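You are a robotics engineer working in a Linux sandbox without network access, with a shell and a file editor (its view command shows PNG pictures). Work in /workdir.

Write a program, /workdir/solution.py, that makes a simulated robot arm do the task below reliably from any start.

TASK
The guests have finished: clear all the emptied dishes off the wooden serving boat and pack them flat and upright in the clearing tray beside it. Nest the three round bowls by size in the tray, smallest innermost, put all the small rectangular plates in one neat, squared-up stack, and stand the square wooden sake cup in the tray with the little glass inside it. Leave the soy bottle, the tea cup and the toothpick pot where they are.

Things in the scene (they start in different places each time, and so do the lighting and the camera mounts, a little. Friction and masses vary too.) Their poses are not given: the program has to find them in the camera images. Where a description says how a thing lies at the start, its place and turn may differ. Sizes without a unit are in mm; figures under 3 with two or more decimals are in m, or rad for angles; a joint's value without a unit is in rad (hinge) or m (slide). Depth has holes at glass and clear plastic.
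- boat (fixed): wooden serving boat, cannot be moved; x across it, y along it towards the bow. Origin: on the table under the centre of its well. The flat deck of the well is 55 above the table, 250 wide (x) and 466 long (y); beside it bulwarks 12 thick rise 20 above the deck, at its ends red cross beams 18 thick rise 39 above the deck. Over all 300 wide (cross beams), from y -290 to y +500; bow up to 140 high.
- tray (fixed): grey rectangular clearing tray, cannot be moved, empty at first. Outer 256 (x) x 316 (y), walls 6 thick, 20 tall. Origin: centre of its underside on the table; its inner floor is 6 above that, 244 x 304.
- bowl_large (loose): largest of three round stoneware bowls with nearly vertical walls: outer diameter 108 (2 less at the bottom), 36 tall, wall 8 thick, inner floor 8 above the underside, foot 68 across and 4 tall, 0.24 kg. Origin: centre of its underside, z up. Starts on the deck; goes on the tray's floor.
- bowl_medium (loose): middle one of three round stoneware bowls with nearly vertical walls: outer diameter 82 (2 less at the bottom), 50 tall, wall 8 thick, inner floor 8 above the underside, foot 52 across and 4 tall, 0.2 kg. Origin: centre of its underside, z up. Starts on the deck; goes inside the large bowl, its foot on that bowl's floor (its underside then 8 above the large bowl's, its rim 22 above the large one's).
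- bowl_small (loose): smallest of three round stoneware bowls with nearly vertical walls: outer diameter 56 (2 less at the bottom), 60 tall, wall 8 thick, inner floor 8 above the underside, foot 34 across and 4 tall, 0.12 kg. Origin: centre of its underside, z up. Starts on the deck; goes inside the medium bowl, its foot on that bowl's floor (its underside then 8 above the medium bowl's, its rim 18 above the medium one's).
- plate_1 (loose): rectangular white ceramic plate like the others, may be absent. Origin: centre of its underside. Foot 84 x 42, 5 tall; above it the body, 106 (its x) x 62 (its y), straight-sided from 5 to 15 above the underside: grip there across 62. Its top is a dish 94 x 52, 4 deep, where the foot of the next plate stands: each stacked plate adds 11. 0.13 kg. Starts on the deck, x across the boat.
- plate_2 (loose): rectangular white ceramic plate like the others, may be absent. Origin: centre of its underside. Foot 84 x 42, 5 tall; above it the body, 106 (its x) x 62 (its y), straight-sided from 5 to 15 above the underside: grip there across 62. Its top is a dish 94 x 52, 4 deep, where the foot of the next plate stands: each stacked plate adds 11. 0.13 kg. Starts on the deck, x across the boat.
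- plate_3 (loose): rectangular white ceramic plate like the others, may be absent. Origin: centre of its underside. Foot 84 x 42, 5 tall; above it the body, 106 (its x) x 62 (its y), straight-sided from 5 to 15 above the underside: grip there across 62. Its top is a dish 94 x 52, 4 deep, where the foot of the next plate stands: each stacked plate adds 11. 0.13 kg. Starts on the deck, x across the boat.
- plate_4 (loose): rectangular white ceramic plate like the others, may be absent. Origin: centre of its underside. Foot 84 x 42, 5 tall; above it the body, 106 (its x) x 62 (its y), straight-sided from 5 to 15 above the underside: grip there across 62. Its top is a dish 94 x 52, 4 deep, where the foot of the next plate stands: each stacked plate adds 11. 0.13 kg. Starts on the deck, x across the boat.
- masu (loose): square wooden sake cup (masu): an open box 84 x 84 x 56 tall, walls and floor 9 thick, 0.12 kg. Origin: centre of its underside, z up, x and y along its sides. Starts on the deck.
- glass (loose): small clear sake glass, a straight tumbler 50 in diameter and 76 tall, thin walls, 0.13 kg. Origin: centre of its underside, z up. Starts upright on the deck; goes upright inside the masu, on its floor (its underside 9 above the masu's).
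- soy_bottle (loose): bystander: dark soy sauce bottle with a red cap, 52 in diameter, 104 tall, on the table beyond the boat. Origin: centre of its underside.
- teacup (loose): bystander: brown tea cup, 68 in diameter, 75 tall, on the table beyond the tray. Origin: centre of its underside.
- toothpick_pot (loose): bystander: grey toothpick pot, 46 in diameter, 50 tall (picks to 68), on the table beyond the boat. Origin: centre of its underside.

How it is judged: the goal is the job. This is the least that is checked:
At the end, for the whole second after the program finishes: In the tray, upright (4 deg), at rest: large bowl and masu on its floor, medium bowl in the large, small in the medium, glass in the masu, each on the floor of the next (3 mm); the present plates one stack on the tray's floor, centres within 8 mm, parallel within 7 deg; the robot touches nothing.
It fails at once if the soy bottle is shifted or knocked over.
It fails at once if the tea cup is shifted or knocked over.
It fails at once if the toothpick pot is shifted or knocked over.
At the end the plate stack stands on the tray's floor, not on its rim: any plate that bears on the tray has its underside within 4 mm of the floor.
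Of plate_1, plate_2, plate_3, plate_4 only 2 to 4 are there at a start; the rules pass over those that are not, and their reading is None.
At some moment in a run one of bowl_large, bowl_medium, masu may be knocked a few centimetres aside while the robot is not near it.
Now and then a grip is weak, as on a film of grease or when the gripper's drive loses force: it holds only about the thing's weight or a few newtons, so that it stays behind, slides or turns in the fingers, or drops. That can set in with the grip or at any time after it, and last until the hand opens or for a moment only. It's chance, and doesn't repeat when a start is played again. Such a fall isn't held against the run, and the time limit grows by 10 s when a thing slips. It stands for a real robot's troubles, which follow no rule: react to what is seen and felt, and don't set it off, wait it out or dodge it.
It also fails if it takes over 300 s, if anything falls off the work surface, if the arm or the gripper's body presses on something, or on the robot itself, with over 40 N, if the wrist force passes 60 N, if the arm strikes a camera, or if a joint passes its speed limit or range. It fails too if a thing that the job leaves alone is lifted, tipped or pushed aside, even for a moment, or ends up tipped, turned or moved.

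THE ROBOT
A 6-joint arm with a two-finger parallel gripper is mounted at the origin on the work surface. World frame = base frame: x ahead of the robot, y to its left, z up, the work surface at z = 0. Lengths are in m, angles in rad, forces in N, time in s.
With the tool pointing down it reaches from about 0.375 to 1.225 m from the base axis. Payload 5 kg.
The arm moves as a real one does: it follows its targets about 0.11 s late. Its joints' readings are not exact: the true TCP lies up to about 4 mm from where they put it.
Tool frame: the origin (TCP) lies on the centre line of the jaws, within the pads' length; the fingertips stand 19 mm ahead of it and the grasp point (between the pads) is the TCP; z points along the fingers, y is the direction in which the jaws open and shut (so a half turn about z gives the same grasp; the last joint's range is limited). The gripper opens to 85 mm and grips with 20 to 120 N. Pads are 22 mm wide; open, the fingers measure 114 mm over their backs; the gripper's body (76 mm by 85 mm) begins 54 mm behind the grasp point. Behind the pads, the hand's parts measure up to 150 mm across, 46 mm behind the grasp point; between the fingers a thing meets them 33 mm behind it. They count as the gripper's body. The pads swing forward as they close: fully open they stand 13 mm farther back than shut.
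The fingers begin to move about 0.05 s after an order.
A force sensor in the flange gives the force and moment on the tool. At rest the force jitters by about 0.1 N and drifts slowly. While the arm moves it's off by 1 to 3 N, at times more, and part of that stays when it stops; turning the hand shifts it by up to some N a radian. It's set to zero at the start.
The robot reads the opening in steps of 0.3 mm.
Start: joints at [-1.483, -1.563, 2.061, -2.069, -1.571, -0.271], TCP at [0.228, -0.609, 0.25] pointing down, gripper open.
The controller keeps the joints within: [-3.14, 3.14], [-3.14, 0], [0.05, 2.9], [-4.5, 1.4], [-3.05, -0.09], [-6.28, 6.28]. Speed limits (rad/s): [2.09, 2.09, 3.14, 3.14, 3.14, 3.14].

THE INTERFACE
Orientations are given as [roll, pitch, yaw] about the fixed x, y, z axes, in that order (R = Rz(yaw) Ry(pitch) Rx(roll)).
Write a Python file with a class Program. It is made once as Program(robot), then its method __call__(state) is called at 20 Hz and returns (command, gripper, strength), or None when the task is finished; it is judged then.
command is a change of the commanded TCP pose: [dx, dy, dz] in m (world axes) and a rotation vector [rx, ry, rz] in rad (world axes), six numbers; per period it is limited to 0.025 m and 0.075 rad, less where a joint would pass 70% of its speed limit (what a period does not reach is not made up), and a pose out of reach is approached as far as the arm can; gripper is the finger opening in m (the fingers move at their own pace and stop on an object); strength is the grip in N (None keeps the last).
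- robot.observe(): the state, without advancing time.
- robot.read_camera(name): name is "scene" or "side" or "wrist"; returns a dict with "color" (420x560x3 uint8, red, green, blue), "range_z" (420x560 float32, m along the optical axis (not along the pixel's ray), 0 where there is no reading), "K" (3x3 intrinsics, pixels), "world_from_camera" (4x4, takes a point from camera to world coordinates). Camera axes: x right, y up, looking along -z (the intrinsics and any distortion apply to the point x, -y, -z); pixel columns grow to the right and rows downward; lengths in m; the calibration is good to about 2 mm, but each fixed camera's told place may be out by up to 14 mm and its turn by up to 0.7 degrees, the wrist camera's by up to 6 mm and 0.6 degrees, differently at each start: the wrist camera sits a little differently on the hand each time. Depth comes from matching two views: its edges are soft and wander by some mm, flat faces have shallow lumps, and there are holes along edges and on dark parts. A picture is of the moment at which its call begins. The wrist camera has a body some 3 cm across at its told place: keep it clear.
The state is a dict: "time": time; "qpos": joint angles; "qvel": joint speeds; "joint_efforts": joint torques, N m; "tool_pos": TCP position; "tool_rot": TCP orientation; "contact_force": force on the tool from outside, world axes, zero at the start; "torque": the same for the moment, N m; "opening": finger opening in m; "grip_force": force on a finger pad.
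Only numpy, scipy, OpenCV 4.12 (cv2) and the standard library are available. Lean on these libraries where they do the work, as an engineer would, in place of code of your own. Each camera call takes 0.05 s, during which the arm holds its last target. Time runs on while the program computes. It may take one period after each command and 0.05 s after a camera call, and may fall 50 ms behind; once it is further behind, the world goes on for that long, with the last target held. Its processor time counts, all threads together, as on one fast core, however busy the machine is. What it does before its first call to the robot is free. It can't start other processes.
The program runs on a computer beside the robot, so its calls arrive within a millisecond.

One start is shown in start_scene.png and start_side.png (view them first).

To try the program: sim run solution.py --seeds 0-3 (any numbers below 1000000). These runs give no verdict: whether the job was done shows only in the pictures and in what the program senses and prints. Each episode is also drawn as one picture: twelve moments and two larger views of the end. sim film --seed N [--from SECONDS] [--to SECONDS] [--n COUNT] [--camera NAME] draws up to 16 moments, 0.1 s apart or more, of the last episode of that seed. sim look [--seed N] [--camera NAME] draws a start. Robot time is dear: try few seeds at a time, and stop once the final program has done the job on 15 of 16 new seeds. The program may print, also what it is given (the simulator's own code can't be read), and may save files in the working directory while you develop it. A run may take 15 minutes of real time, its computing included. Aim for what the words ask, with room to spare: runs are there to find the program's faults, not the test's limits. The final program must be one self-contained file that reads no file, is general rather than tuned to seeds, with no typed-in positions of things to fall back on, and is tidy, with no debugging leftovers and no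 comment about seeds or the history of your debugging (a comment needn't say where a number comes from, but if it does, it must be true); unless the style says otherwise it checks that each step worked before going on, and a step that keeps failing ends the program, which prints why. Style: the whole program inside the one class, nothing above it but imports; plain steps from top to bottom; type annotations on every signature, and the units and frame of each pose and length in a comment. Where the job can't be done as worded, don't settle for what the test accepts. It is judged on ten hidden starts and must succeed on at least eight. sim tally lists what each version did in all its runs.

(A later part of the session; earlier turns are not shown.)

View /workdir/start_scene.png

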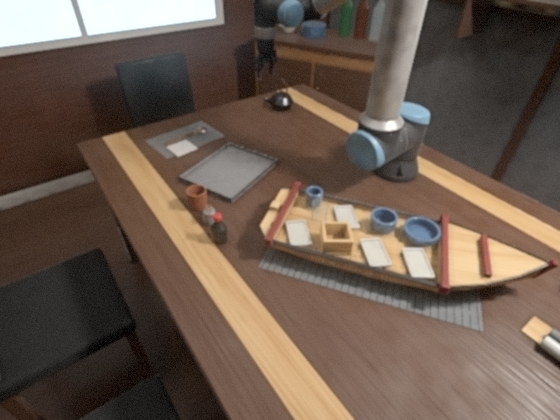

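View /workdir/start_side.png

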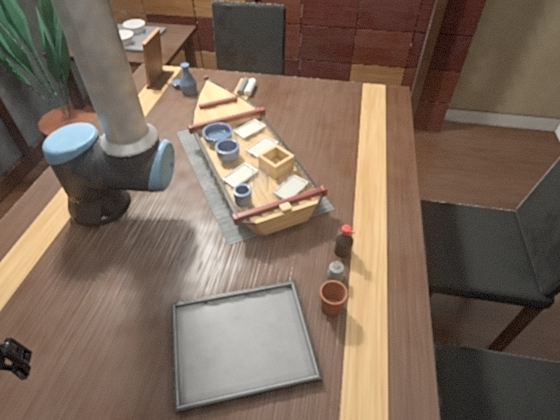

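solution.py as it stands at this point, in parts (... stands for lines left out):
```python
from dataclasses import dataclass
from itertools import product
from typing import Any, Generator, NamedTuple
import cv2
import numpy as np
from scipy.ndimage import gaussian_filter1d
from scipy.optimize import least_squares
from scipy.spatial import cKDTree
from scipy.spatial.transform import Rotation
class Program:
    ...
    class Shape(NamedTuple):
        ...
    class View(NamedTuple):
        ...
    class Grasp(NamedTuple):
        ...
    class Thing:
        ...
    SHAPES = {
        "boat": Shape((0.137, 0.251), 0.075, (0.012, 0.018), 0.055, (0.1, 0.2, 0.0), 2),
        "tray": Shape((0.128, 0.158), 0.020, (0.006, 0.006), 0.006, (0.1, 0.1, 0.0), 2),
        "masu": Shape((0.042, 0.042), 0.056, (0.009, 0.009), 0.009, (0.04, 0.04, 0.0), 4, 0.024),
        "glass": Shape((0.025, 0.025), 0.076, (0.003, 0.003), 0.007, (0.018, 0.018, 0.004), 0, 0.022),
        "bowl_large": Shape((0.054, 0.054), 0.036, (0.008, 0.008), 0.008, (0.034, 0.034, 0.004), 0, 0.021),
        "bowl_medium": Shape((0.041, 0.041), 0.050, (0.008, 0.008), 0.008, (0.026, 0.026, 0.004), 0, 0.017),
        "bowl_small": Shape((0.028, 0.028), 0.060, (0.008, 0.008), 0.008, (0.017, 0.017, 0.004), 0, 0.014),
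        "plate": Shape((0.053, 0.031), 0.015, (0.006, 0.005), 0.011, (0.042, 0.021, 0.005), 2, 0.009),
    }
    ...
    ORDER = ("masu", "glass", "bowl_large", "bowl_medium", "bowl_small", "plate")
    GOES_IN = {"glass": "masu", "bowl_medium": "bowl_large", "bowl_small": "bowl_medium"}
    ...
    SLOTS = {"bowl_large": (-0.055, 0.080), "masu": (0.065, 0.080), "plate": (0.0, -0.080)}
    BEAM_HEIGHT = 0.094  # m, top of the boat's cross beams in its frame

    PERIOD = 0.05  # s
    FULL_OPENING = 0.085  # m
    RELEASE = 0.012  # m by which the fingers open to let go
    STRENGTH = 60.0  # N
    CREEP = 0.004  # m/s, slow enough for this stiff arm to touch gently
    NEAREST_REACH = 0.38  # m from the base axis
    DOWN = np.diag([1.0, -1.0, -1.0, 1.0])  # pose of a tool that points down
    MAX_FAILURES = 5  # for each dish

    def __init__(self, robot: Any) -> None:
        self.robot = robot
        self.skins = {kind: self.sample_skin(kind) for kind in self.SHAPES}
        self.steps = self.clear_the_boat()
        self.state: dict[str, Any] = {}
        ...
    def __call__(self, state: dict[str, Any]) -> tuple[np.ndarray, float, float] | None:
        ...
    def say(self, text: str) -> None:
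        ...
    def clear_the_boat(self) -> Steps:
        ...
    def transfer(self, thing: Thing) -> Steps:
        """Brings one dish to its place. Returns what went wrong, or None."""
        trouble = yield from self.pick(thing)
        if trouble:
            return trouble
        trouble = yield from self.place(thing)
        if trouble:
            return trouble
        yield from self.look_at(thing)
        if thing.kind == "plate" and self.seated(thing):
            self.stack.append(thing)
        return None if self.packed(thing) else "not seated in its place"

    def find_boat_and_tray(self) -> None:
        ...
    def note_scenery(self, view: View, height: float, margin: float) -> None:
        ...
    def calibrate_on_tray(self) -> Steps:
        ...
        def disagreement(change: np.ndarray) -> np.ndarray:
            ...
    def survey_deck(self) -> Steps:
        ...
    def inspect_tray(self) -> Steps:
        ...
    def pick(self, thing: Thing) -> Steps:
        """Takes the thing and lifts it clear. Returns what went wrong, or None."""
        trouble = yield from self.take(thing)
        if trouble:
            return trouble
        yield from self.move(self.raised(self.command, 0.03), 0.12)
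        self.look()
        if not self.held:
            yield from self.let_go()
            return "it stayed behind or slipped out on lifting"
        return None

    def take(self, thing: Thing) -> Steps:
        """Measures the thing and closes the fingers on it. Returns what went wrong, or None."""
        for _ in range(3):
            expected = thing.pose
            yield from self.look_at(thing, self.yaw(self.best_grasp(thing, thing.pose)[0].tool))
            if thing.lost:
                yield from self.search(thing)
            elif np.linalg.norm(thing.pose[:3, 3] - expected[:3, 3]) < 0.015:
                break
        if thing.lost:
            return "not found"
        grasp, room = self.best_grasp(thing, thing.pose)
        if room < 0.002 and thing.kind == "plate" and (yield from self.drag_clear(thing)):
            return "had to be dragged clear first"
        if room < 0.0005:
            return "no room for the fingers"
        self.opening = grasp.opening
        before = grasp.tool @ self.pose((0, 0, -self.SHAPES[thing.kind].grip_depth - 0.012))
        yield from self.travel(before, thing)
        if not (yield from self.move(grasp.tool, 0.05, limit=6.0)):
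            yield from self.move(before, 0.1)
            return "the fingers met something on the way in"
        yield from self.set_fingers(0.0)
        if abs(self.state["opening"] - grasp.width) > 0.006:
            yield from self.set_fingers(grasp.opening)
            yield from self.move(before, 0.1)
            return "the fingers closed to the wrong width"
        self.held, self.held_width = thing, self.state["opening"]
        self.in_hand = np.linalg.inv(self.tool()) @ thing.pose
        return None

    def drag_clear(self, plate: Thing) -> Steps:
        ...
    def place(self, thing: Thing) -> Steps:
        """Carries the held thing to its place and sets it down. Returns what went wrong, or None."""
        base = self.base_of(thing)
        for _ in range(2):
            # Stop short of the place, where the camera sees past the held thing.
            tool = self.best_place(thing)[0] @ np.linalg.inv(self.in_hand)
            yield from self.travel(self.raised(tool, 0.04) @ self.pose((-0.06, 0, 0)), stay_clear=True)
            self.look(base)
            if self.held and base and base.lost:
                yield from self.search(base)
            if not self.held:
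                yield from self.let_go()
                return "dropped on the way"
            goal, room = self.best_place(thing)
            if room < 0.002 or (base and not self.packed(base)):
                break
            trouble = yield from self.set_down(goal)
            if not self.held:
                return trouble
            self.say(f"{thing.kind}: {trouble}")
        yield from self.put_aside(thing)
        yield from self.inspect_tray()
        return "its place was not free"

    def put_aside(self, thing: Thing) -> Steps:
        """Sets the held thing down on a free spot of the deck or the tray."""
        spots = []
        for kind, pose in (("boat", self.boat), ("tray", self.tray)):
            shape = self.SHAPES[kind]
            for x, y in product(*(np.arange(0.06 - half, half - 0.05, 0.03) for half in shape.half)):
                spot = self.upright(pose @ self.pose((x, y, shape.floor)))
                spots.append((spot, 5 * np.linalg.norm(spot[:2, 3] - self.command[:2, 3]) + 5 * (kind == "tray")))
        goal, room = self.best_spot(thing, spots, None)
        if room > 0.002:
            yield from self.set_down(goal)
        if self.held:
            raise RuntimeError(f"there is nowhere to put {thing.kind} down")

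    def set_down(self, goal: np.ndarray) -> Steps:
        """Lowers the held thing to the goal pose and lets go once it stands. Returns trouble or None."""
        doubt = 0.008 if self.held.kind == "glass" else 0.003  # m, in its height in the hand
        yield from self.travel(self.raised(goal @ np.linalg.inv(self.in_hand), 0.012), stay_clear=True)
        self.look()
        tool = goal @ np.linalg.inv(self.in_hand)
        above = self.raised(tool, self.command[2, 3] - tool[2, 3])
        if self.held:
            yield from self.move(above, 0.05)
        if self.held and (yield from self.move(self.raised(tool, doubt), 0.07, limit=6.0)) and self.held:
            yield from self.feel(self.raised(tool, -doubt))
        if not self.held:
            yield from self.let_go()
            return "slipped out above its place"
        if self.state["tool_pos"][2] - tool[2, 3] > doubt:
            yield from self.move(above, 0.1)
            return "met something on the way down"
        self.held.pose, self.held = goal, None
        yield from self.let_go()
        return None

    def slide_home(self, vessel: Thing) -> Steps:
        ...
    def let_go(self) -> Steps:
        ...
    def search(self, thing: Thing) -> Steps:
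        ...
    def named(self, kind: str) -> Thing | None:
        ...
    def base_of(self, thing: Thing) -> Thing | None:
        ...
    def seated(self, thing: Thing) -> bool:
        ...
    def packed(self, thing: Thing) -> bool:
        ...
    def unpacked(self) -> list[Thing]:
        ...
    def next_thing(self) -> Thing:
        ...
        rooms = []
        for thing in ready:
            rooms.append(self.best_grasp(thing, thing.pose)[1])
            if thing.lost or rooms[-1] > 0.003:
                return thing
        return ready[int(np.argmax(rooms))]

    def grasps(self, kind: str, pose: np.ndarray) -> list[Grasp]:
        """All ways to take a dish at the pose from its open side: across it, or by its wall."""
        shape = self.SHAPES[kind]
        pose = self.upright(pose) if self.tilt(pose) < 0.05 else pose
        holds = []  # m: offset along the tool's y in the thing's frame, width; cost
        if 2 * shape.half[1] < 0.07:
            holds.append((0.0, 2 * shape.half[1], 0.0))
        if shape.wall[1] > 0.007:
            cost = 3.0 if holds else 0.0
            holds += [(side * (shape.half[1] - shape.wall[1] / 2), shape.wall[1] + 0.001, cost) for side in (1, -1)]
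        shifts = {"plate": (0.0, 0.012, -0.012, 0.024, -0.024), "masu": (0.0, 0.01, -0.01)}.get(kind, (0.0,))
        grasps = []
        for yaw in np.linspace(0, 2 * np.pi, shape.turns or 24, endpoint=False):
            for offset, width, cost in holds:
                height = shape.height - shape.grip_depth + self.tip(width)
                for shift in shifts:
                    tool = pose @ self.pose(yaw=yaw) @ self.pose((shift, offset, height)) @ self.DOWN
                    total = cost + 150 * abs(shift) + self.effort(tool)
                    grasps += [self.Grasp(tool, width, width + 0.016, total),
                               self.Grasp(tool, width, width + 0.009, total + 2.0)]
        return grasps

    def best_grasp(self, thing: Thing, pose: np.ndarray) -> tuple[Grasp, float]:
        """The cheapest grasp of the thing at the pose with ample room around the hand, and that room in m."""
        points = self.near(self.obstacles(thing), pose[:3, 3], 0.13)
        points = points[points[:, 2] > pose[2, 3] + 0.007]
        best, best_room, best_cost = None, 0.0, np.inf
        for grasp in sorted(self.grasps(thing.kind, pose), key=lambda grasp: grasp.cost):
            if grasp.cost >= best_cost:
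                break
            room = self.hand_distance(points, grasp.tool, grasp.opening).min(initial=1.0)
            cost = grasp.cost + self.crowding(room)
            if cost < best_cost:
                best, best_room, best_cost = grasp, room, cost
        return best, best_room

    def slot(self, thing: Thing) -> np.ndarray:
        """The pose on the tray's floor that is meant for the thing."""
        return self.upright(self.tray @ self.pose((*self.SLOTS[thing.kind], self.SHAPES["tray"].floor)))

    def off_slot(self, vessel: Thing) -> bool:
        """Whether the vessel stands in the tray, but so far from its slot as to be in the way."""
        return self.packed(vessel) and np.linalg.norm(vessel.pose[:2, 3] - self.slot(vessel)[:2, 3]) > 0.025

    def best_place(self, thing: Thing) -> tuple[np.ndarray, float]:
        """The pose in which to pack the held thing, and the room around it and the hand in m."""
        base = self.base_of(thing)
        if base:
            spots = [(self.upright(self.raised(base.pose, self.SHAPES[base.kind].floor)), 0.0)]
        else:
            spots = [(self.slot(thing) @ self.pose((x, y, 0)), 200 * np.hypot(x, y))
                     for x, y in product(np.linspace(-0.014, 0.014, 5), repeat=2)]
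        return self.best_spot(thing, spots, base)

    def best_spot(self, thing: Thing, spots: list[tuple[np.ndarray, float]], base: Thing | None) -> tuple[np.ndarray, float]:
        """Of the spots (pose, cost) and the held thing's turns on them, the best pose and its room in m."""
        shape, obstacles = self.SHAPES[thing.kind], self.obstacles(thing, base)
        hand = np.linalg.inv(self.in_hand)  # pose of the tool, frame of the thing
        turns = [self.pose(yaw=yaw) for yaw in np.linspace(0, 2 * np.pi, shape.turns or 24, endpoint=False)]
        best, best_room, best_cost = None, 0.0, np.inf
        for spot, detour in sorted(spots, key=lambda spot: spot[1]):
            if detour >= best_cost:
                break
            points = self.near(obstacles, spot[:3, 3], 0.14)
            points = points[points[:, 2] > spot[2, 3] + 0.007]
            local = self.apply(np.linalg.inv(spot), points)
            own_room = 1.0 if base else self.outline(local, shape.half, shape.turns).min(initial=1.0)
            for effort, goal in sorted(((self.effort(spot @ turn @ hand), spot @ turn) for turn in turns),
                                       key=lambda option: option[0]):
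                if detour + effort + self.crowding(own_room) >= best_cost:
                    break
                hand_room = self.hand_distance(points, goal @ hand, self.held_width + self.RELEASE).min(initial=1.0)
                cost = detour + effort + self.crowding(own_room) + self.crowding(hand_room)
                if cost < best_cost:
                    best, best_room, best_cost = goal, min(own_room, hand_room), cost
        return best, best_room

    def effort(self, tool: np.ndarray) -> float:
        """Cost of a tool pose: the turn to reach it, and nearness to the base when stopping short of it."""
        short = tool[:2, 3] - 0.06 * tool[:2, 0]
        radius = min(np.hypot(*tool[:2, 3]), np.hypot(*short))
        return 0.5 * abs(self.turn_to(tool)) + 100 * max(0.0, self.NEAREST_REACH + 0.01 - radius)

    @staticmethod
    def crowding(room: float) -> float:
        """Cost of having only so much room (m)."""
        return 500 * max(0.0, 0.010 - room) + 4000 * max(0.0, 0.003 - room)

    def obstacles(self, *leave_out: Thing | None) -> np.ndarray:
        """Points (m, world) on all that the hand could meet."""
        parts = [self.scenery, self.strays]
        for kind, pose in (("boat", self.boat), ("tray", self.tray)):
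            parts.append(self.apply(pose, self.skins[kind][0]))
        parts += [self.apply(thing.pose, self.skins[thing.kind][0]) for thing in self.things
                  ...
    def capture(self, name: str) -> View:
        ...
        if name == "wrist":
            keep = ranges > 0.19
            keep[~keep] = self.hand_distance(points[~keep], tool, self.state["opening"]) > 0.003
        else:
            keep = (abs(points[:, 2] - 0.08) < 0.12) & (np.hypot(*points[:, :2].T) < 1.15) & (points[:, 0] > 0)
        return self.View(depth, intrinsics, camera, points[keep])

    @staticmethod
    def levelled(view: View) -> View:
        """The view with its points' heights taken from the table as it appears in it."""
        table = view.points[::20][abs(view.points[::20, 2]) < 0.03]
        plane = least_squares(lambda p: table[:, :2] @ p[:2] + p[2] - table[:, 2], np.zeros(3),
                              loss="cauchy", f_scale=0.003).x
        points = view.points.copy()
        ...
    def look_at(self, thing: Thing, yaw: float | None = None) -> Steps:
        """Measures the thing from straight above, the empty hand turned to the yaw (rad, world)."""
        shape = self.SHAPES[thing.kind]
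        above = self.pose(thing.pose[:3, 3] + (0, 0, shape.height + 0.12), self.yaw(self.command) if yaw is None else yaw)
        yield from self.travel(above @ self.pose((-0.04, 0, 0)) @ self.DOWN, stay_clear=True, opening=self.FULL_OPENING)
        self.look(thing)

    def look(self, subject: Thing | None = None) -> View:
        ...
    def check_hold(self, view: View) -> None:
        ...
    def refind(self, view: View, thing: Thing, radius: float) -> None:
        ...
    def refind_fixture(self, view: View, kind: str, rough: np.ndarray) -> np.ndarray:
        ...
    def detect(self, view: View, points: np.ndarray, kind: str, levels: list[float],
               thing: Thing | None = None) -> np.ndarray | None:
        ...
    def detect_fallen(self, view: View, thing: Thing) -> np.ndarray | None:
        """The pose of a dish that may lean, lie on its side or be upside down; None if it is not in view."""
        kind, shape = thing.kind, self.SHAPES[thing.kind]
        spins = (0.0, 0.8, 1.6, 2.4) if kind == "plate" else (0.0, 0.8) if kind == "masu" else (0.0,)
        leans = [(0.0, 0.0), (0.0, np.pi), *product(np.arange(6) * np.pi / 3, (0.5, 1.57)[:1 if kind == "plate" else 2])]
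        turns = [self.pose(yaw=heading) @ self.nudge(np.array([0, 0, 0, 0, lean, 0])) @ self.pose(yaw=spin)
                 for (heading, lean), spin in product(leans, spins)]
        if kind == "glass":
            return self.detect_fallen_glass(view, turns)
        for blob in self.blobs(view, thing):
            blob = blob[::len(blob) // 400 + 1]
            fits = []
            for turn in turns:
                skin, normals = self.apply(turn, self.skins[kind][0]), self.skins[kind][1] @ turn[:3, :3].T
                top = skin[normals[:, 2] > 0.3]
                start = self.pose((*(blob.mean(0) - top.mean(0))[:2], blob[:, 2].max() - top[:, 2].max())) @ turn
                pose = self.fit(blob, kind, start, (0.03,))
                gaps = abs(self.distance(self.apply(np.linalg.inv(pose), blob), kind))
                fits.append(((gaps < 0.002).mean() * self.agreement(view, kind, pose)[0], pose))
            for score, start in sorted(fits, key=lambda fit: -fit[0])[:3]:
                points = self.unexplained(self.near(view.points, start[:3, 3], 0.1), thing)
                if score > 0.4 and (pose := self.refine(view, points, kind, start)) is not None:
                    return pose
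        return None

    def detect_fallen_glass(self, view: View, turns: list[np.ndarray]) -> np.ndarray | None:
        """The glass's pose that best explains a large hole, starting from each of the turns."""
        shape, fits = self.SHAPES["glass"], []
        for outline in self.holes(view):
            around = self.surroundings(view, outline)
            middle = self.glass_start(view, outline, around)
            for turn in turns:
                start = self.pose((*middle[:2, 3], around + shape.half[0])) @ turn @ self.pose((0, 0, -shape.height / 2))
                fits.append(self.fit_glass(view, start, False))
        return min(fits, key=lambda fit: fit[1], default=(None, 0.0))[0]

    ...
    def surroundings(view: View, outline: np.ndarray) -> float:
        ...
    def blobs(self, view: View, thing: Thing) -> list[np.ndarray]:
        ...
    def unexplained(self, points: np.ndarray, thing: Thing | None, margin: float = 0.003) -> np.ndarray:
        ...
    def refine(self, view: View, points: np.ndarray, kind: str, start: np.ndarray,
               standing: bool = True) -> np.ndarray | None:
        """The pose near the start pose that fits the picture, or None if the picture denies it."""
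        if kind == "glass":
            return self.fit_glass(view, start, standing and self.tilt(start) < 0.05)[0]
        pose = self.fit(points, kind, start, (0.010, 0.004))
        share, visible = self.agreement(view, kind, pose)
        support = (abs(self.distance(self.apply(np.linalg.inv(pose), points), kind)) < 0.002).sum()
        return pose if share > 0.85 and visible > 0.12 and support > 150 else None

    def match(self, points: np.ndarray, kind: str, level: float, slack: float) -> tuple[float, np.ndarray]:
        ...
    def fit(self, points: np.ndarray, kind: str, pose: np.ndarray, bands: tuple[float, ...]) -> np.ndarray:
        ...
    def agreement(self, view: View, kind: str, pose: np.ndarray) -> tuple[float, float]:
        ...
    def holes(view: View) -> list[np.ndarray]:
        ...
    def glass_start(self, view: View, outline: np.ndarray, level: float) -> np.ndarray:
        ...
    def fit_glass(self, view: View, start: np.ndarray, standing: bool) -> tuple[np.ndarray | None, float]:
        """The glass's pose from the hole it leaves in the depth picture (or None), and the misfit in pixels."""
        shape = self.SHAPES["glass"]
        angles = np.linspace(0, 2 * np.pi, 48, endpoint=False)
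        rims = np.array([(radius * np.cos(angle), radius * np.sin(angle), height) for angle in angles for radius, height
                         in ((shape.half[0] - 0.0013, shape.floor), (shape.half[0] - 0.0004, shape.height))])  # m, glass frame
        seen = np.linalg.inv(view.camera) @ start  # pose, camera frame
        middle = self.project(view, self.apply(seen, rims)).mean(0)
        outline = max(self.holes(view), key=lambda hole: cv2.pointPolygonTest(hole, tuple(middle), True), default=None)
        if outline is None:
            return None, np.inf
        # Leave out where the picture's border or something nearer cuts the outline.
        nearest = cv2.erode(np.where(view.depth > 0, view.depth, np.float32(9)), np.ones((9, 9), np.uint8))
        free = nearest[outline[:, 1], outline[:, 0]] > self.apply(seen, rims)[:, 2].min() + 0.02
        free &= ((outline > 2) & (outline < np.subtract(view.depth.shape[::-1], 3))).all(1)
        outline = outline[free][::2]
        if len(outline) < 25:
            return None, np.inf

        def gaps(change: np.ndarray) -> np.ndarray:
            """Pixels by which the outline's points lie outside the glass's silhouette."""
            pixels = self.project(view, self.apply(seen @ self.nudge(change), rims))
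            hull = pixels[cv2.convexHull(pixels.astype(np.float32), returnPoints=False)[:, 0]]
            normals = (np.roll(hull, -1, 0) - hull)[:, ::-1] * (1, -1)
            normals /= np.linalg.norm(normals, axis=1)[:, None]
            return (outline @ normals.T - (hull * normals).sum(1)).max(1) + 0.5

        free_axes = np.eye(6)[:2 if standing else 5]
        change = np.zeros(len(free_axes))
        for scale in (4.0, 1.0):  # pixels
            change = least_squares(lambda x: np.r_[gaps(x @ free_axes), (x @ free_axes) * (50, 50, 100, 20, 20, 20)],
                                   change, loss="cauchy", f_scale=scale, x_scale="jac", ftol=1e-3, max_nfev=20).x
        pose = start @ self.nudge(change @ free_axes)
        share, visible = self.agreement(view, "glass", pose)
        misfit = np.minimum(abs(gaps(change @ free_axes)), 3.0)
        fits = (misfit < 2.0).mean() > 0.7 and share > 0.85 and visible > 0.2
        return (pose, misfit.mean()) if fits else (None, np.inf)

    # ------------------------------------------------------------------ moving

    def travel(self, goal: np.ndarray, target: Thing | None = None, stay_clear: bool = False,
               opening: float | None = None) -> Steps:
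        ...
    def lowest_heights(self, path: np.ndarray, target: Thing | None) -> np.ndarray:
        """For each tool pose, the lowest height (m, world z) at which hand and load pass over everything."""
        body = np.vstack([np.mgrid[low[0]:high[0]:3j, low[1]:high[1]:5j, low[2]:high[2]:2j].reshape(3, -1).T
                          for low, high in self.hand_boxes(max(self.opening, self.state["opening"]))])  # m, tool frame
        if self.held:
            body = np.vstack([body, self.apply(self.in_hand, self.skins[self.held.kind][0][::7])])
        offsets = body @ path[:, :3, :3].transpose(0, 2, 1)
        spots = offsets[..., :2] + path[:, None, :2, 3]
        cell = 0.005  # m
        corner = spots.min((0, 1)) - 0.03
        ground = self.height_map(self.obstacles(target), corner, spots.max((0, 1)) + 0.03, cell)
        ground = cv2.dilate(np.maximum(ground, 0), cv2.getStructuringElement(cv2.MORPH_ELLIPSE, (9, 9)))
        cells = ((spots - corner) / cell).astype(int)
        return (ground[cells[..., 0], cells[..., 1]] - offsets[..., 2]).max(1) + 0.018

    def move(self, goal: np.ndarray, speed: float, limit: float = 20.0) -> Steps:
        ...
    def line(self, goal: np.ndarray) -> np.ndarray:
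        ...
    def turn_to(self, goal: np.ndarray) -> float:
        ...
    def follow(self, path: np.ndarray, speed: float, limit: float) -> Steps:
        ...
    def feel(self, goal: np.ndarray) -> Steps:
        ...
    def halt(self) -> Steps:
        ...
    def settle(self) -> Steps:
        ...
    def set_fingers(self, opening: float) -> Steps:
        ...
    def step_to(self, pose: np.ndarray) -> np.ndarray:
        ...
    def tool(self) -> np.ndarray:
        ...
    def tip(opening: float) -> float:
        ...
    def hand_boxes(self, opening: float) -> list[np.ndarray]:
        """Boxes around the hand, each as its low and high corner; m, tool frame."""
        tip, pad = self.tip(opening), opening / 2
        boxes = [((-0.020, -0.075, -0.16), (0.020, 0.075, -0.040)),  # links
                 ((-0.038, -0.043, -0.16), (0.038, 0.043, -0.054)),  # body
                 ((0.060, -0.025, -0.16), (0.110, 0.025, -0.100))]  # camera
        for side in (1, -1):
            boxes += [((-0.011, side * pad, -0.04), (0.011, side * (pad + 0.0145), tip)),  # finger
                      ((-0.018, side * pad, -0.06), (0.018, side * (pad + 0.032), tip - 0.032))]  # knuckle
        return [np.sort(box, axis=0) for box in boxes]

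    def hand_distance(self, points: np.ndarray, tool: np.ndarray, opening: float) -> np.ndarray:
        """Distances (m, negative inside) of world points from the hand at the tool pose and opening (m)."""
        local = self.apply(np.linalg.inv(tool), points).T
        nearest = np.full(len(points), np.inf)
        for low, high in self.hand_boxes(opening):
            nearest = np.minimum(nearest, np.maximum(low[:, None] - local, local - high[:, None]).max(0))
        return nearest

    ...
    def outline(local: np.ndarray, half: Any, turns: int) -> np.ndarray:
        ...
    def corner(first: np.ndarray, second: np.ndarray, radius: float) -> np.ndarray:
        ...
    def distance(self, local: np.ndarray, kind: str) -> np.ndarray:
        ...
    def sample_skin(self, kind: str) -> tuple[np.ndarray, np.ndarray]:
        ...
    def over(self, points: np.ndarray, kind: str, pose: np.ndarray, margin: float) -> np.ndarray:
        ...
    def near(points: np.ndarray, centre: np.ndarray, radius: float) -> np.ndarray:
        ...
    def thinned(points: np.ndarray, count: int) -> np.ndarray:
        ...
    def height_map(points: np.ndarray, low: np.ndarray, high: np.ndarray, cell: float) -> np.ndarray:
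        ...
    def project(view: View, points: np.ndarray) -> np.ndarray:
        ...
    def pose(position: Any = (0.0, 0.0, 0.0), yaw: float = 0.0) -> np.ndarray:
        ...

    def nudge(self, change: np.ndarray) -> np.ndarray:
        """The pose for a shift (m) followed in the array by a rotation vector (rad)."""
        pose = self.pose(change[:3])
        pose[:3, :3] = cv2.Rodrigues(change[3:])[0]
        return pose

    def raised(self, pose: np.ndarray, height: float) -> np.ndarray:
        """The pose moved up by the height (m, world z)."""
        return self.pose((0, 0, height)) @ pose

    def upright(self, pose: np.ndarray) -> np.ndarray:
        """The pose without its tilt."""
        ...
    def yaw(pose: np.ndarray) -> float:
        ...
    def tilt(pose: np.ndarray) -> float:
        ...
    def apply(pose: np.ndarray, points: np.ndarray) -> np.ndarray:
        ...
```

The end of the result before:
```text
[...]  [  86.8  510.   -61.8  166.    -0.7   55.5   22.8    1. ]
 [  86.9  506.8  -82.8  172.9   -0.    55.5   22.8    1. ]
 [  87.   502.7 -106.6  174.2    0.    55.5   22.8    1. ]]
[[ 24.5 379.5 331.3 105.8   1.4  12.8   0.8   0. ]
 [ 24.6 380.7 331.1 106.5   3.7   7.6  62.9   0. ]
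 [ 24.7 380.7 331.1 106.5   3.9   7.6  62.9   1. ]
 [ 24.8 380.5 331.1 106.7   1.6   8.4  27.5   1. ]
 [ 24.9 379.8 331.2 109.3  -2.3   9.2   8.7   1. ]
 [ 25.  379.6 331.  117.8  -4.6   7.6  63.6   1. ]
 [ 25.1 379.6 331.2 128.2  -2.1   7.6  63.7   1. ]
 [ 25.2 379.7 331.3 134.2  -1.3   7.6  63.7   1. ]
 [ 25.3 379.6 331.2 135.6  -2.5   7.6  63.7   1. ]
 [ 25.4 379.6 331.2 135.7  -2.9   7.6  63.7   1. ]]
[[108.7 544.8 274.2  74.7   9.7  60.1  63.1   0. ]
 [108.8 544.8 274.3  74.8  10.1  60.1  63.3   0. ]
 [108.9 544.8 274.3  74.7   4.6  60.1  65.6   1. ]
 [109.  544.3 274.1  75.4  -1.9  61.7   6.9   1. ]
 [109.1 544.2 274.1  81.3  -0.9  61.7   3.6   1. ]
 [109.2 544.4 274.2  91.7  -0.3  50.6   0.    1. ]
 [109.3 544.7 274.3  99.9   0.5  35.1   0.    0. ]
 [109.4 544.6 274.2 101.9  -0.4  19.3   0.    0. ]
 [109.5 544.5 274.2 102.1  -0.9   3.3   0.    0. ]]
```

```bash
cd /workdir; cp solution.py dev/v1.py; python3 - <<'E'
exec(open('dev/ed.py').read())
between('''    def grasps(self''','''    def slot(''','''    def grasps(self, kind: str, pose: np.ndarray) -> list[Grasp]:
        """All ways to take a dish at the pose: across it or by its wall; at a slant if it has toppled."""
        shape, toppled = self.SHAPES[kind], self.toppled(pose)
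        if self.tilt(pose) < 0.05:
            pose = self.upright(pose)
        elif not shape.turns:
            pose = pose @ self.pose(yaw=np.arctan2(pose[2, 1], pose[2, 0]))  # its y axis level
        holds = []  # m: offset along the tool's y in the thing's frame, width; cost
        if 2 * shape.half[1] < 0.07:
            holds.append((0.0, 2 * shape.half[1], 0.0))
        if shape.wall[1] > 0.007:
            cost = 3.0 if holds else 0.0
            holds += [(side * (shape.half[1] - shape.wall[1] / 2), shape.wall[1], cost) for side in (1, -1)]
        shifts = {"plate": (0.0, 0.012, -0.012, 0.024, -0.024), "masu": (0.0, 0.01, -0.01)}.get(kind, (0.0,))
        grasps = []
        for yaw, (offset, width, cost), shift in product(self.yaws(shape), holds, shifts):
            # Pitch (rad) of the fingers from the thing's axis, depth (m) of the TCP below its rim, cost.
            slants = [(0.0, shape.grip_depth - self.tip(width), 0.0)]
            if toppled:
                slants += [(side * pitch, depth, extra) for side in (1, -1) for pitch, depth, extra in (
                    (0.8, 0.010, 0.0), (0.8, 0.004, 1.0), (0.6, 0.008, 1.0),
                    (np.pi / 2, shape.height / 2, 8.0), (2.35, shape.height - 0.008, 8.0))]
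            for pitch, depth, extra in slants:
                tool = pose @ self.pose(yaw=yaw) @ self.pose((shift, offset, shape.height - depth)) @ self.DOWN
                tool = tool @ self.pitched(pitch)
                if self.tilt(tool @ self.DOWN) < self.MAX_SLANT and (not toppled or abs(tool[2, 1]) < 0.3):
                    total = cost + extra + 150 * abs(shift) + self.effort(tool) + 10 * abs(tool[2, 1]) * toppled
                    grasps += [self.Grasp(tool, width, width + 0.017, total),
                               self.Grasp(tool, width, width + 0.010, total + 2.0)]
        return grasps

    def best_grasp(self, thing: Thing, pose: np.ndarray) -> tuple[Grasp | None, float]:
        """The cheapest grasp of the thing at the pose with ample room around the hand, and that room in m."""
        skin = self.apply(pose, self.skins[thing.kind][0])
        ground = skin[:, 2].min()  # m, world z
        points = self.near(self.obstacles(thing), pose[:3, 3], 0.22 if self.toppled(pose) else 0.13)
        points = points[points[:, 2] > ground + 0.007]
        best, best_room, best_cost = None, 0.0, np.inf
        for grasp in sorted(self.grasps(thing.kind, pose), key=lambda grasp: grasp.cost):
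            if grasp.cost >= best_cost:
                break
            room = self.hand_distance(points, grasp.tool, grasp.opening).min(initial=1.0)
            if self.tilt(pose) > 0.05:
                lowest = self.apply(grasp.tool, self.hand_points(grasp.width))[:, 2].min()
                room = min(room, lowest - ground, self.hand_distance(skin, grasp.tool, grasp.opening).min() + 0.002)
            cost = grasp.cost + self.crowding(room)
            if cost < best_cost:
                best, best_room, best_cost = grasp, room, cost
        return best, best_room

''')
between('''    def best_place(''','''    @staticmethod
    def crowding''','''    def best_place(self, thing: Thing) -> tuple[np.ndarray, float]:
        """The pose in which to pack the held thing, and the room around it and the hand in m."""
        base = self.base_of(thing)
        if base:
            spots = [(self.upright(self.raised(base.pose, self.SHAPES[base.kind].floor)), 0.0)]
        else:
            spots = [(self.slot(thing) @ self.pose((x, y, 0)), 200 * np.hypot(x, y))
                     for x, y in product(np.linspace(-0.014, 0.014, 5), repeat=2)]
        return self.best_spot(spots, self.yaws(self.SHAPES[thing.kind]), base)

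    def best_spot(self, spots: list[tuple[np.ndarray, float]], yaws: np.ndarray,
                  base: Thing | None) -> tuple[np.ndarray, float]:
        """Of the spots (pose, cost) and yaws (rad) on them, the best pose for the held thing and its room in m."""
        kind, obstacles = self.held.kind, self.obstacles(base)
        hand = np.linalg.inv(self.in_hand)  # pose of the tool, frame of the thing
        best, best_room, best_cost = None, 0.0, np.inf
        for spot, detour in sorted(spots, key=lambda spot: spot[1]):
            if detour >= best_cost:
                break
            ground = self.apply(spot, self.skins[kind][0])[:, 2].min()  # m, world z
            points = self.near(obstacles, spot[:3, 3], 0.2)
            points = points[points[:, 2] > ground + 0.007]
            own_room = 1.0 if base else self.distance(self.apply(np.linalg.inv(spot), points), kind).min(initial=1.0)
            if detour + self.crowding(own_room) >= best_cost:
                continue
            goals = [spot @ self.pose(yaw=yaw) for yaw in yaws]
            for effort, goal in sorted(((self.effort(goal @ hand), goal) for goal in goals), key=lambda pair: pair[0]):
                if detour + effort + self.crowding(own_room) >= best_cost:
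                    break
                hand_room = self.hand_distance(points, goal @ hand, self.held_width + self.RELEASE).min(initial=1.0)
                cost = detour + effort + self.crowding(own_room) + self.crowding(hand_room)
                if cost < best_cost:
                    best, best_room, best_cost = goal, min(own_room, hand_room), cost
        return best, best_room

    def effort(self, tool: np.ndarray) -> float:
        """Cost of a tool pose: the turn to reach it, and how cramped the arm is there or just short of it."""
        short = tool[:2, 3] - 0.06 * tool[:2, 0]
        radius = min(np.hypot(*tool[:2, 3]), np.hypot(*short))
        # A hand that leans towards the base folds the arm and lowers its wrist.
        inward = max(0.0, tool[:2, 2] @ tool[:2, 3] / np.hypot(*tool[:2, 3]) - 0.05)
        return (0.5 * abs(self.turn_to(tool)) + 100 * max(0.0, self.NEAREST_REACH + 0.01 + 0.27 * inward - radius)
                + 50 * max(0.0, inward - 0.25))

''')
rep("    NEAREST_REACH =","    MAX_SLANT = 1.0  # rad, of the tool from pointing down\n    NEAREST_REACH =")
rep('''        body = np.vstack([np.mgrid[low[0]:high[0]:3j, low[1]:high[1]:5j, low[2]:high[2]:2j].reshape(3, -1).T
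                          for low, high in self.hand_boxes(max(self.opening, self.state["opening"]))])  # m, tool frame
''','''        body = self.hand_points(max(self.opening, self.state["opening"]))  # m, tool frame
''')
rep('''    def hand_distance(''','''    def hand_points(self, opening: float) -> np.ndarray:
        """Points (m, tool frame) all over the hand at the opening (m)."""
        return np.vstack([np.mgrid[low[0]:high[0]:3j, low[1]:high[1]:5j, low[2]:high[2]:2j].reshape(3, -1).T
                          for low, high in self.hand_boxes(opening)])

    def hand_distance(''')
rep('''                 ((-0.038, -0.043''','''                 ((-0.020, -0.043, -0.16), (0.020, 0.043, -0.033)),  # between the fingers
                 ((-0.038, -0.043''')
rep('''    def raised(self''','''    def pitched(self, angle: float) -> np.ndarray:
        """The pose turned by the angle (rad) about y."""
        return self.nudge(np.array([0, 0, 0, 0, angle, 0]))

    def raised(self''')
rep("self.nudge(np.array([0, 0, 0, 0, lean, 0]))","self.pitched(lean)")
rep('''    @staticmethod
    def apply(''','''    def toppled(self, pose: np.ndarray) -> bool:
        """Whether a dish at the pose leans too far to be taken like one that stands."""
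        return self.tilt(pose) > 0.6

    @staticmethod
    def yaws(shape: Shape) -> np.ndarray:
        """Turns (rad about its own z) in which the shape looks the same."""
        return np.linspace(0, 2 * np.pi, shape.turns or 24, endpoint=False)

    @staticmethod
    def apply(''')
between('''    def put_aside(''','''    def set_down(''','''    def put_aside(self, thing: Thing) -> Steps:
        """Sets the held thing down on a free spot of the deck or the tray.

        It is stood upright if the grasp allows. Otherwise it is laid on its side, its mouth
        away from the robot, which suits the slanted grasp that will stand it up.
        """
        can_stand = self.tilt(self.DOWN @ self.in_hand) < self.MAX_SLANT
        yaws = np.linspace(0, 2 * np.pi, 24, endpoint=False) if can_stand else np.zeros(1)
        approach = self.in_hand[2, :3]  # direction of the fingers, frame of the thing
        lying = self.pitched(np.pi / 2) @ self.pose(yaw=-np.arctan2(approach[1], approach[0]))
        spots = []
        for kind, pose in (("boat", self.boat), ("tray", self.tray)):
            shape = self.SHAPES[kind]
            for x, y in product(*(np.arange(0.06 - half, half - 0.05, 0.03) for half in shape.half)):
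                spot = self.upright(pose @ self.pose((x, y, shape.floor)))
                if not can_stand:
                    spot = self.pose(spot[:3, 3], np.arctan2(spot[1, 3], spot[0, 3])) @ lying
                    spot = self.raised(spot, -self.apply(lying, self.skins[thing.kind][0])[:, 2].min())
                near_others = sum(max(0.0, 0.14 - np.linalg.norm(other.pose[:2, 3] - spot[:2, 3]))
                                  for other in self.things if other is not thing)
                spots.append((spot, 10 * np.linalg.norm(spot[:2, 3] - self.command[:2, 3]) + 40 * near_others))
        goal, room = self.best_spot(spots, yaws, None)
        if room > 0.002:
            yield from self.set_down(goal, 0.006)
        if self.held:
            raise RuntimeError(f"there is nowhere to put {thing.kind} down")

''')
rep('''    def set_down(self, goal: np.ndarray) -> Steps:
        """Lowers the held thing to the goal pose and lets go once it stands. Returns trouble or None."""
        doubt = 0.008 if self.held.kind == "glass" else 0.003  # m, in its height in the hand
        yield from self.travel(self.raised(goal @ np.linalg.inv(self.in_hand), 0.012), stay_clear=True)
        self.look()
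''','''    def set_down(self, goal: np.ndarray, doubt: float, base: Thing | None = None) -> Steps:
        """Lowers the held thing to the goal pose, on the base if given, and lets go once it stands.

        The doubt (m) is how far from the goal's height it may touch. Returns what went wrong, or None.
        """
        if self.held.kind == "glass":
            doubt += 0.005  # its outline tells its height in the hand poorly
        yield from self.travel(self.raised(goal @ np.linalg.inv(self.in_hand), 0.012), stay_clear=True)
        expected = base and base.pose
        self.look()
        if self.held and base and (base.lost or np.linalg.norm(base.pose[:3, 3] - expected[:3, 3]) > 0.003):
            return "its place has moved"
''')
rep("trouble = yield from self.set_down(goal)","trouble = yield from self.set_down(goal, 0.003, base)")
rep('''        trouble = yield from self.place(thing)
        if trouble:
''','''        if self.toppled(self.DOWN @ self.in_hand):
            yield from self.put_aside(thing)
            return "had toppled and was turned up"
        trouble = yield from self.place(thing)
        if trouble:
''')
rep('''        yield from self.move(self.raised(self.command, 0.03), 0.12)
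        self.look()
        if not self.held:
            yield from self.let_go()
            return "it stayed behind or slipped out on lifting"
''','''        origin = thing.pose
        yield from self.move(self.raised(self.command, 0.03), 0.12)
        self.look()
        if not self.held:
            yield from self.let_go()
            return "it stayed behind or slipped out on lifting"
        if self.state["grip_force"] < self.STRENGTH / 2 and self.tilt(origin) < 0.05:
            yield from self.set_down(self.upright(origin), 0.004)
            if not self.held:
                return "the grip was too weak to carry it"
''')
between('''        for _ in range(3):
            expected''','''        yield from self.set_fingers(0.0)''','''        for _ in range(3):
            expected, grasp = thing.pose, self.best_grasp(thing, thing.pose)[0]
            yield from self.look_at(thing, self.yaw(grasp.tool if grasp else self.command))
            if thing.lost:
                yield from self.search(thing)
                if thing.lost:
                    return "not found"
            elif np.linalg.norm(thing.pose[:3, 3] - expected[:3, 3]) < 0.015:
                break
        grasp, room = self.best_grasp(thing, thing.pose)
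        if room < 0.001 and thing.kind == "plate" and (yield from self.drag_clear(thing)):
            return "had to be dragged clear first"
        if room < 0.0005:
            return "no room for the fingers"
        self.opening, expected = grasp.opening, thing.pose
        if self.tilt(thing.pose) < 0.05:
            before = grasp.tool @ self.pose((0, 0, -self.SHAPES[thing.kind].grip_depth - 0.012))
            yield from self.travel(before, thing)
            self.look()
            if thing.lost or np.linalg.norm(thing.pose[:3, 3] - expected[:3, 3]) > 0.004:
                return "it moved as the hand came near"
        else:
            before = grasp.tool @ self.pose((0, 0, -0.045))
            yield from self.travel(before)
        if not (yield from self.move(grasp.tool, 0.05 if self.tilt(thing.pose) < 0.05 else 0.02, limit=6.0)):
            yield from self.move(before, 0.1)
            return "the fingers met something on the way in"
''')
rep('''        above = self.pose(thing.pose[:3, 3] + (0, 0, shape.height + 0.12), self.yaw(self.command) if yaw is None else yaw)
''','''        middle = self.apply(thing.pose, np.array([0, 0, shape.height / 2]))
        above = self.pose(middle + (0, 0, shape.height / 2 + 0.12), self.yaw(self.command) if yaw is None else yaw)
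''')
rep('''        pose = start @ self.nudge(change @ free_axes)
        share, visible = self.agreement(view, "glass", pose)
''','''        pose = start @ self.nudge(change @ free_axes)
        share, visible = self.agreement(view, "glass", pose)
        if fallen:
            # Its distance is better told by what it lies on than by its apparent size.
            ray = self.apply(pose, rims).mean(0) - view.camera[:3, 3]
            sink = self.surroundings(view, whole) - self.apply(pose, rims)[:, 2].min()
            pose = self.pose(ray * np.clip(sink, -0.008, 0.008) / ray[2]) @ pose
''')
rep('''        outline = max(self.holes(view), key=lambda hole: cv2.pointPolygonTest(hole, tuple(middle), True), default=None)
        if outline is None:
''','''        whole = outline = max(self.holes(view), key=lambda hole: cv2.pointPolygonTest(hole, tuple(middle), True), default=None)
        if outline is None:
''')
rep('''        free_axes = np.eye(6)[:2 if standing else 5]
''','''        fallen = standing and self.tilt(start) > 0.05
        free_axes = np.eye(6)[:2 if standing and not fallen else 5]
''')
rep("self.fit_glass(view, start, standing and self.tilt(start) < 0.05)[0]","self.fit_glass(view, start, standing)[0]")
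rep("fits.append(self.fit_glass(view, start, False))","fits.append(self.fit_glass(view, start, True))")
rep("MAX_FAILURES = 5","MAX_FAILURES = 6")
save()
E
cat >> dev/tail.py <<'E'

_Dbg = Program
class Program(_Dbg):
    """forced drops"""
    plan=None; opened=0
    def place(s,t):
        if DROP:
            if s.plan is None: s.rng=np.random.default_rng(int(s.id)+SALT); s.plan=set(DROP)
            if t.kind in s.plan:
                s.plan.discard(t.kind); s.when=s.state['time']+s.rng.uniform(.3,3.6)
        return (yield from super().place(t))
    when=None
    def __call__(s,st):
        out=super().__call__(st)
        if out is not None and s.when is not None and st['time']>s.when and s.held:
            if s.opened==0: s.say('FORCED DROP %s at %s'%(s.held.kind,s.f(s.tool()@s.in_hand)))
            s.opened+=1
            if s.opened>=6: s.opened=0; s.when=None
            return out[0],s.held_width+.007,20
        if not s.held: s.when=None; s.opened=0
        return out
    def search(s,t):
        yield from super().search(t); s.say('   search[%d] %s lost=%s %s'%(len(s.log)-1,t.kind,t.lost,s.f(t.pose)))
E
cat > dev/go.sh <<'E'
#!/bin/bash
cd /workdir; (cat solution.py; echo "VERB=${2:-0}; DROP='$3'.split(); SALT=${4:-0}"; cat dev/tail.py) > dev/dbg.py; sim run dev/dbg.py --seeds $1 | grep -v "room plate"
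E
dev/go.sh 11-14 0 "masu glass bowl_large bowl_medium bowl_small plate"
```

```text
seed 11: ran (151.17 s, 6.32 s of it while the program computed)
  peaks (forces smoothed over 0.04 s; joint_speed as a share of its limit): {'wrist_N': 16.11, 'joint_speed': 0.69}
  printed:
    ID 0444
      12.8 s  hand_eye [ 4.25 -1.86 -0.28  0.51  0.01 -0.  ] tray 484.5 -391.7 -0.4 -61.3 0.4
      20.2 s  on the deck: masu, glass, bowl_large, bowl_medium, bowl_small, plate, plate, plate
      28.4 s  FORCED DROP masu at 557.3 -216.9 66.2 107.6 0.1
      30.5 s  masu: dropped on the way
      32.9 s     look[13] masu moved [ 50.8  79.2 -46.8] lost=False now 634.0 -248.7 10.0 24.2 13.9
      32.9 s     search[13] masu lost=False 634.0 -248.7 10.0 24.2 13.9
      40.4 s  masu: it stayed behind or slipped out on lifting
      42.7 s     search[17] masu lost=False 627.2 -249.7 10.3 24.3 14.7
      62.8 s  FORCED DROP glass at 625.1 31.1 127.4 0.0 1.2
      63.6 s     look[26] masu* moved [0. 0. 0.] lost=True now 585.4 -409.7 5.6 28.9 0.2
      65.2 s  glass: dropped on the way
      67.0 s     look[27] masu* moved [-0.4 -0.  -0. ] lost=False now 585.1 -409.8 5.6 29.1 0.3
      80.7 s     search[34] glass lost=False 690.4 42.8 120.3 178.7 126.9
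      82.6 s     look[35] glass* moved [ 1.   6.3 -9.8] lost=False now 691.4 49.1 110.5 176.4 116.2
      95.8 s  glass: had toppled and was turned up
     103.3 s     hold[39] glass d=[ 7.3  1.  -6.2] tilt 104.3 w 48.4 F 62 
     109.7 s  glass: had toppled and was turned up
     111.2 s     look[41] glass* moved [-4.4  2.3 -3.3] lost=False now 493.1 -304.8 27.9 90.5 84.8
     116.4 s     hold[42] glass d=[ 6.8 -0.5 -5.3] tilt 102.4 w 48.4 F 62 
     122.4 s  glass: had toppled and was turned up
     124.0 s     look[44] glass* moved [-4.2  5.9 -3.5] lost=False now 493.2 -301.2 27.8 93.7 83.8
     129.2 s     hold[45] glass d=[ 7.4  0.8 -6.2] tilt 104.3 w 48.4 F 62 
     135.4 s  glass: had toppled and was turned up
     136.9 s     look[47] glass* moved [-3.8  2.3 -3.6] lost=False now 493.6 -304.8 27.6 96.2 83.3
     142.2 s     hold[48] glass d=[ 7.3 -0.6 -6. ] tilt 104.6 w 48.4 F 62 
     143.3 s     hold[49] glass d=[-2.7  1.1  4.6] tilt 100.0 w 48.4 F 62 
     149.9 s  glass: had toppled and was turned up
     149.9 s  giving up: glass failed 6 times, last: had toppled and was turned up
    masu 64.1 80.3 6.2 90.2 0.1 | glass -68.2 52.1 31.0 121.3 89.7 | large -413.8 259.2 51.2 61.3 0.4 | edium -566.6 215.9 51.3 61.3 0.3 | small -294.0 270.3 51.0 61.3 0.7 | plate -557.1 343.5 50.9 134.2 1.1 | plate -338.7 415.8 50.6 137.0 0.4 | plate -449.1 378.1 50.7 126.7 0.3
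    weak at [(28.5, 0), (38.5, 12), (62.9, 0), (117.7, 33)]
seed 12: stopped at 47.33 s: the force at the wrist passed 60 N (47.33 s, 3.38 s of it while the program computed)
  peaks (forces smoothed over 0.04 s; joint_speed as a share of its limit): {'wrist_N': 63.26, 'joint_speed': 0.44}
  printed:
    ID 2210
      14.0 s  hand_eye [-2.66  0.11  4.61 -0.27 -0.   -0.  ] tray 489.6 -302.9 -0.4 -57.1 0.4
      19.4 s     look[6] glass moved [16.3 -1.9  0. ] lost=False now 651.3 113.0 54.7 0.0 0.0
      19.4 s     look[6] bowl_large moved [35.4  2.1  0.4] lost=False now 588.3 169.8 54.7 0.0 0.4
      21.1 s  on the deck: masu, glass, bowl_large, bowl_medium, bowl_small, plate, plate
      29.1 s  FORCED DROP masu at 539.4 -332.7 46.4 33.9 0.0
      29.4 s     hold[11] masu d=[0. 0. 0.] tilt 0.1 w 15.0 F 0 GONE
      30.9 s  masu: dropped on the way
      40.4 s  masu: slid back to its slot
      46.9 s  FORCED DROP glass at 629.2 15.2 128.8 -0.6 0.6
      47.1 s  OVER LIMIT [ 0.01164309  0.02816714  0.01144294  0.00043211 -0.00183292  0.00272319]
      47.3 s  the hand met something on its way
seed 13: ran (181.47 s, 10.28 s of it while the program computed)
  peaks (forces smoothed over 0.04 s; joint_speed as a share of its limit): {'wrist_N': 13.57, 'joint_speed': 0.46}
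  printed:
    ID 7500
      13.4 s  hand_eye [ 0.   -3.51  2.22  0.26 -0.39 -0.  ] tray 467.0 -309.8 -0.5 -72.9 0.4
      21.3 s  on the deck: masu, glass, bowl_large, bowl_medium, bowl_small, plate, plate, plate, plate
      27.8 s  FORCED DROP masu at 457.1 41.4 126.5 40.7 0.2
      30.0 s  masu: dropped on the way
      32.7 s     search[13] masu lost=False 458.1 -3.4 -0.2 40.6 0.5
      51.8 s     hold[22] glass d=[ 2.8  0.2 -2. ] tilt 0.9 w 48.4 F 62 
      53.5 s  FORCED DROP glass at 522.6 -243.5 96.3 2.0 0.3
      54.3 s     look[23] masu* moved [-0.7 -9.3 -0.1] lost=False now 562.2 -357.5 5.7 28.1 0.4
      55.7 s  glass: dropped on the way
      58.2 s     search[25] glass lost=False 376.8 -230.1 33.6 26.3 91.9
      59.9 s     look[26] glass* moved [-2.8 -1.7  7.7] lost=False now 374.0 -231.8 41.3 46.1 98.6
      65.7 s     hold[27] glass d=[-7.   1.5  0.3] tilt 33.3 w 49.0 F 62 
      77.5 s     look[31] bowl_large* moved [-9.3 24.3  2.2] lost=False now 667.0 138.5 55.1 0.0 0.5
      85.6 s  FORCED DROP bowl_large at 481.1 -193.5 48.4 -27.0 0.1
      85.9 s     hold[35] bowl_large d=[0. 0. 0.] tilt 1.5 w 13.9 F 0 GONE
      87.2 s  bowl_large: dropped on the way
      89.3 s     search[37] bowl_large lost=False 469.1 -208.8 13.4 -60.4 13.4
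     111.5 s  FORCED DROP bowl_medium at 427.9 45.6 104.9 0.9 0.4
     113.5 s  bowl_medium: dropped on the way
     115.9 s     search[48] bowl_medium lost=False 432.0 -44.9 -0.0 0.0 0.5
     134.7 s  FORCED DROP bowl_small at 548.0 -157.2 83.0 1.3 0.2
     137.0 s  bowl_small: dropped on the way
     144.1 s     search[62] bowl_small lost=True 520.4 -263.5 82.0 1.9 0.0
     144.1 s  bowl_small: not found
     154.1 s     search[66] bowl_small lost=True 520.4 -263.5 82.0 1.9 0.0
     154.1 s  bowl_small: not found
     162.0 s     search[70] bowl_small lost=True 520.4 -263.5 82.0 1.9 0.0
     162.0 s  bowl_small: not found
     172.0 s     search[74] bowl_small lost=True 520.4 -263.5 82.0 1.9 0.0
     172.0 s  bowl_small: not found
     179.9 s     search[78] bowl_small lost=True 520.4 -263.5 82.0 1.9 0.0
     179.9 s  bowl_small: not found
     179.9 s  giving up: bowl_small failed 6 times, last: not found
    masu 73.6 77.0 6.7 101.0 0.1 | glass 75.7 76.5 15.7 -49.0 0.4 | large -54.7 78.3 5.0 75.0 0.6 | edium -55.1 78.6 14.0 75.0 0.1 | small -29.2 64.8 82.2 74.8 0.4 | plate -667.3 191.9 50.7 137.7 0.9 | plate -555.1 237.7 50.7 136.5 0.6 | plate -446.6 277.8 50.7 137.3 0.4 | plate -408.0 161.4 51.8 136.3 1.0
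    weak at [(27.9, 0), (53.6, 0), (85.7, 0), (111.6, 0), (134.8, 0)]
seed 14: ran (167.2 s, 8.25 s of it while the program computed)
  peaks (forces smoothed over 0.04 s; joint_speed as a share of its limit): {'wrist_N': 20.06, 'joint_speed': 0.49}
  printed:
    ID 3640
      13.1 s  hand_eye [ 2.66 -1.91  0.73 -0.24 -0.21 -0.  ] tray 481.3 -313.2 -0.5 -61.4 0.4
      20.2 s  on the deck: masu, glass, bowl_large, bowl_medium, bowl_small, plate, plate
      28.5 s  FORCED DROP masu at 548.3 -304.3 55.9 33.2 0.0
      29.1 s     look[11] masu moved [ 12.8  26.3 -39.8] lost=False now 543.1 -334.0 5.6 30.8 0.4
      30.4 s  masu: dropped on the way
      39.6 s  masu: slid back to its slot
      46.7 s  FORCED DROP glass at 588.8 -106.4 103.0 0.7 0.5
      48.9 s  glass: dropped on the way
      53.5 s     look[21] masu moved [-38.8  36.6   0.3] lost=False now 542.5 -295.4 5.4 30.4 0.3
      53.5 s     search[21] glass lost=False 682.6 -40.7 35.9 167.6 98.6
      53.5 s     room glass -13.9 strays 0
      55.6 s     look[22] glass* moved [ 1.1  4.1 -0.6] lost=False now 683.8 -36.7 35.3 167.8 98.3
      55.6 s     room glass -15.2 strays 0
      55.6 s  glass: no room for the fingers
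      65.7 s  masu: slid back to its slot
      65.7 s     room glass -15.2 strays 0
      74.1 s  FORCED DROP bowl_large at 440.5 -47.9 92.5 -18.6 0.6
      76.0 s  bowl_large: dropped on the way
      78.3 s     search[31] bowl_large lost=False 475.9 -82.0 0.1 0.0 0.4
      91.1 s     room glass -15.2 strays 0
      98.7 s  FORCED DROP bowl_medium at 523.1 -178.9 81.1 -1.1 0.3
      99.3 s     look[41] bowl_large* moved [0. 0. 0.] lost=True now 525.0 -224.8 5.9 13.6 0.5
      99.3 s     look[41] bowl_medium moved [  1.5  52.9 -66.6] lost=False now 525.3 -223.3 14.0 -0.0 0.5
     100.7 s  bowl_medium: dropped on the way
     100.7 s     room bowl_large -4.9 strays 54
     100.7 s     room bowl_large -4.9 strays 54
     102.8 s     look[42] bowl_large* moved [-1.7 -0.8 -0.4] lost=False now 523.3 -225.6 5.5 13.6 0.5
     102.8 s     room bowl_large -4.3 strays 0
     102.8 s  bowl_large: no room for the fingers
     102.8 s     room glass -15.2 strays 0
     110.7 s  FORCED DROP bowl_small at 476.0 -223.2 82.2 -0.0 0.1
     112.5 s  bowl_small: slipped out above its place
     117.1 s     look[50] bowl_small moved [-13.2   1.4 -36.4] lost=False now 511.4 -222.0 45.5 0.9 34.1
     117.1 s     search[50] bowl_small lost=False 511.4 -222.0 45.5 0.9 34.1
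     131.7 s     room glass -15.2 strays 0
     138.2 s  FORCED DROP plate at 434.2 142.3 93.1 85.8 0.4
     140.9 s  plate: dropped on the way
     143.2 s     search[61] plate lost=False 436.9 109.5 48.6 -80.0 57.9
     145.3 s  plate: no room for the fingers
     145.3 s     room glass -15.2 strays 0
     161.0 s     room glass -15.2 strays 0
     163.2 s  plate: no room for the fingers
     163.2 s     room glass -15.2 strays 0
     164.1 s  plate: no room for the fingers
     164.1 s     room glass -15.2 strays 0
     164.9 s  plate: no room for the fingers
     164.9 s     room glass -15.2 strays 0
     165.8 s  plate: no room for the fingers
     165.8 s  giving up: plate failed 6 times, last: no room for the fingers
    masu 65.0 79.8 6.8 92.9 0.2 | glass -146.0 310.3 34.3 -128.4 98.1 | large -56.8 78.9 5.5 75.0 0.1 | edium -57.9 81.7 14.0 61.4 0.1 | small -59.0 82.0 21.7 61.4 0.1 | plate -392.7 162.6 45.9 -19.4 57.4 | plate -1.0 -79.2 6.7 -179.9 0.2
    weak at [(28.6, 0), (46.8, 0), (74.2, 0), (98.8, 0), (110.8, 0), (138.3, 0)]
seed 11 drawn, picture: /workdir/pics/film_22_11.png
seed 12 drawn, picture: /workdir/pics/film_22_12.png
seed 13 drawn, picture: /workdir/pics/film_22_13.png
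seed 14 drawn, picture: /workdir/pics/film_22_14.png
4 run
```

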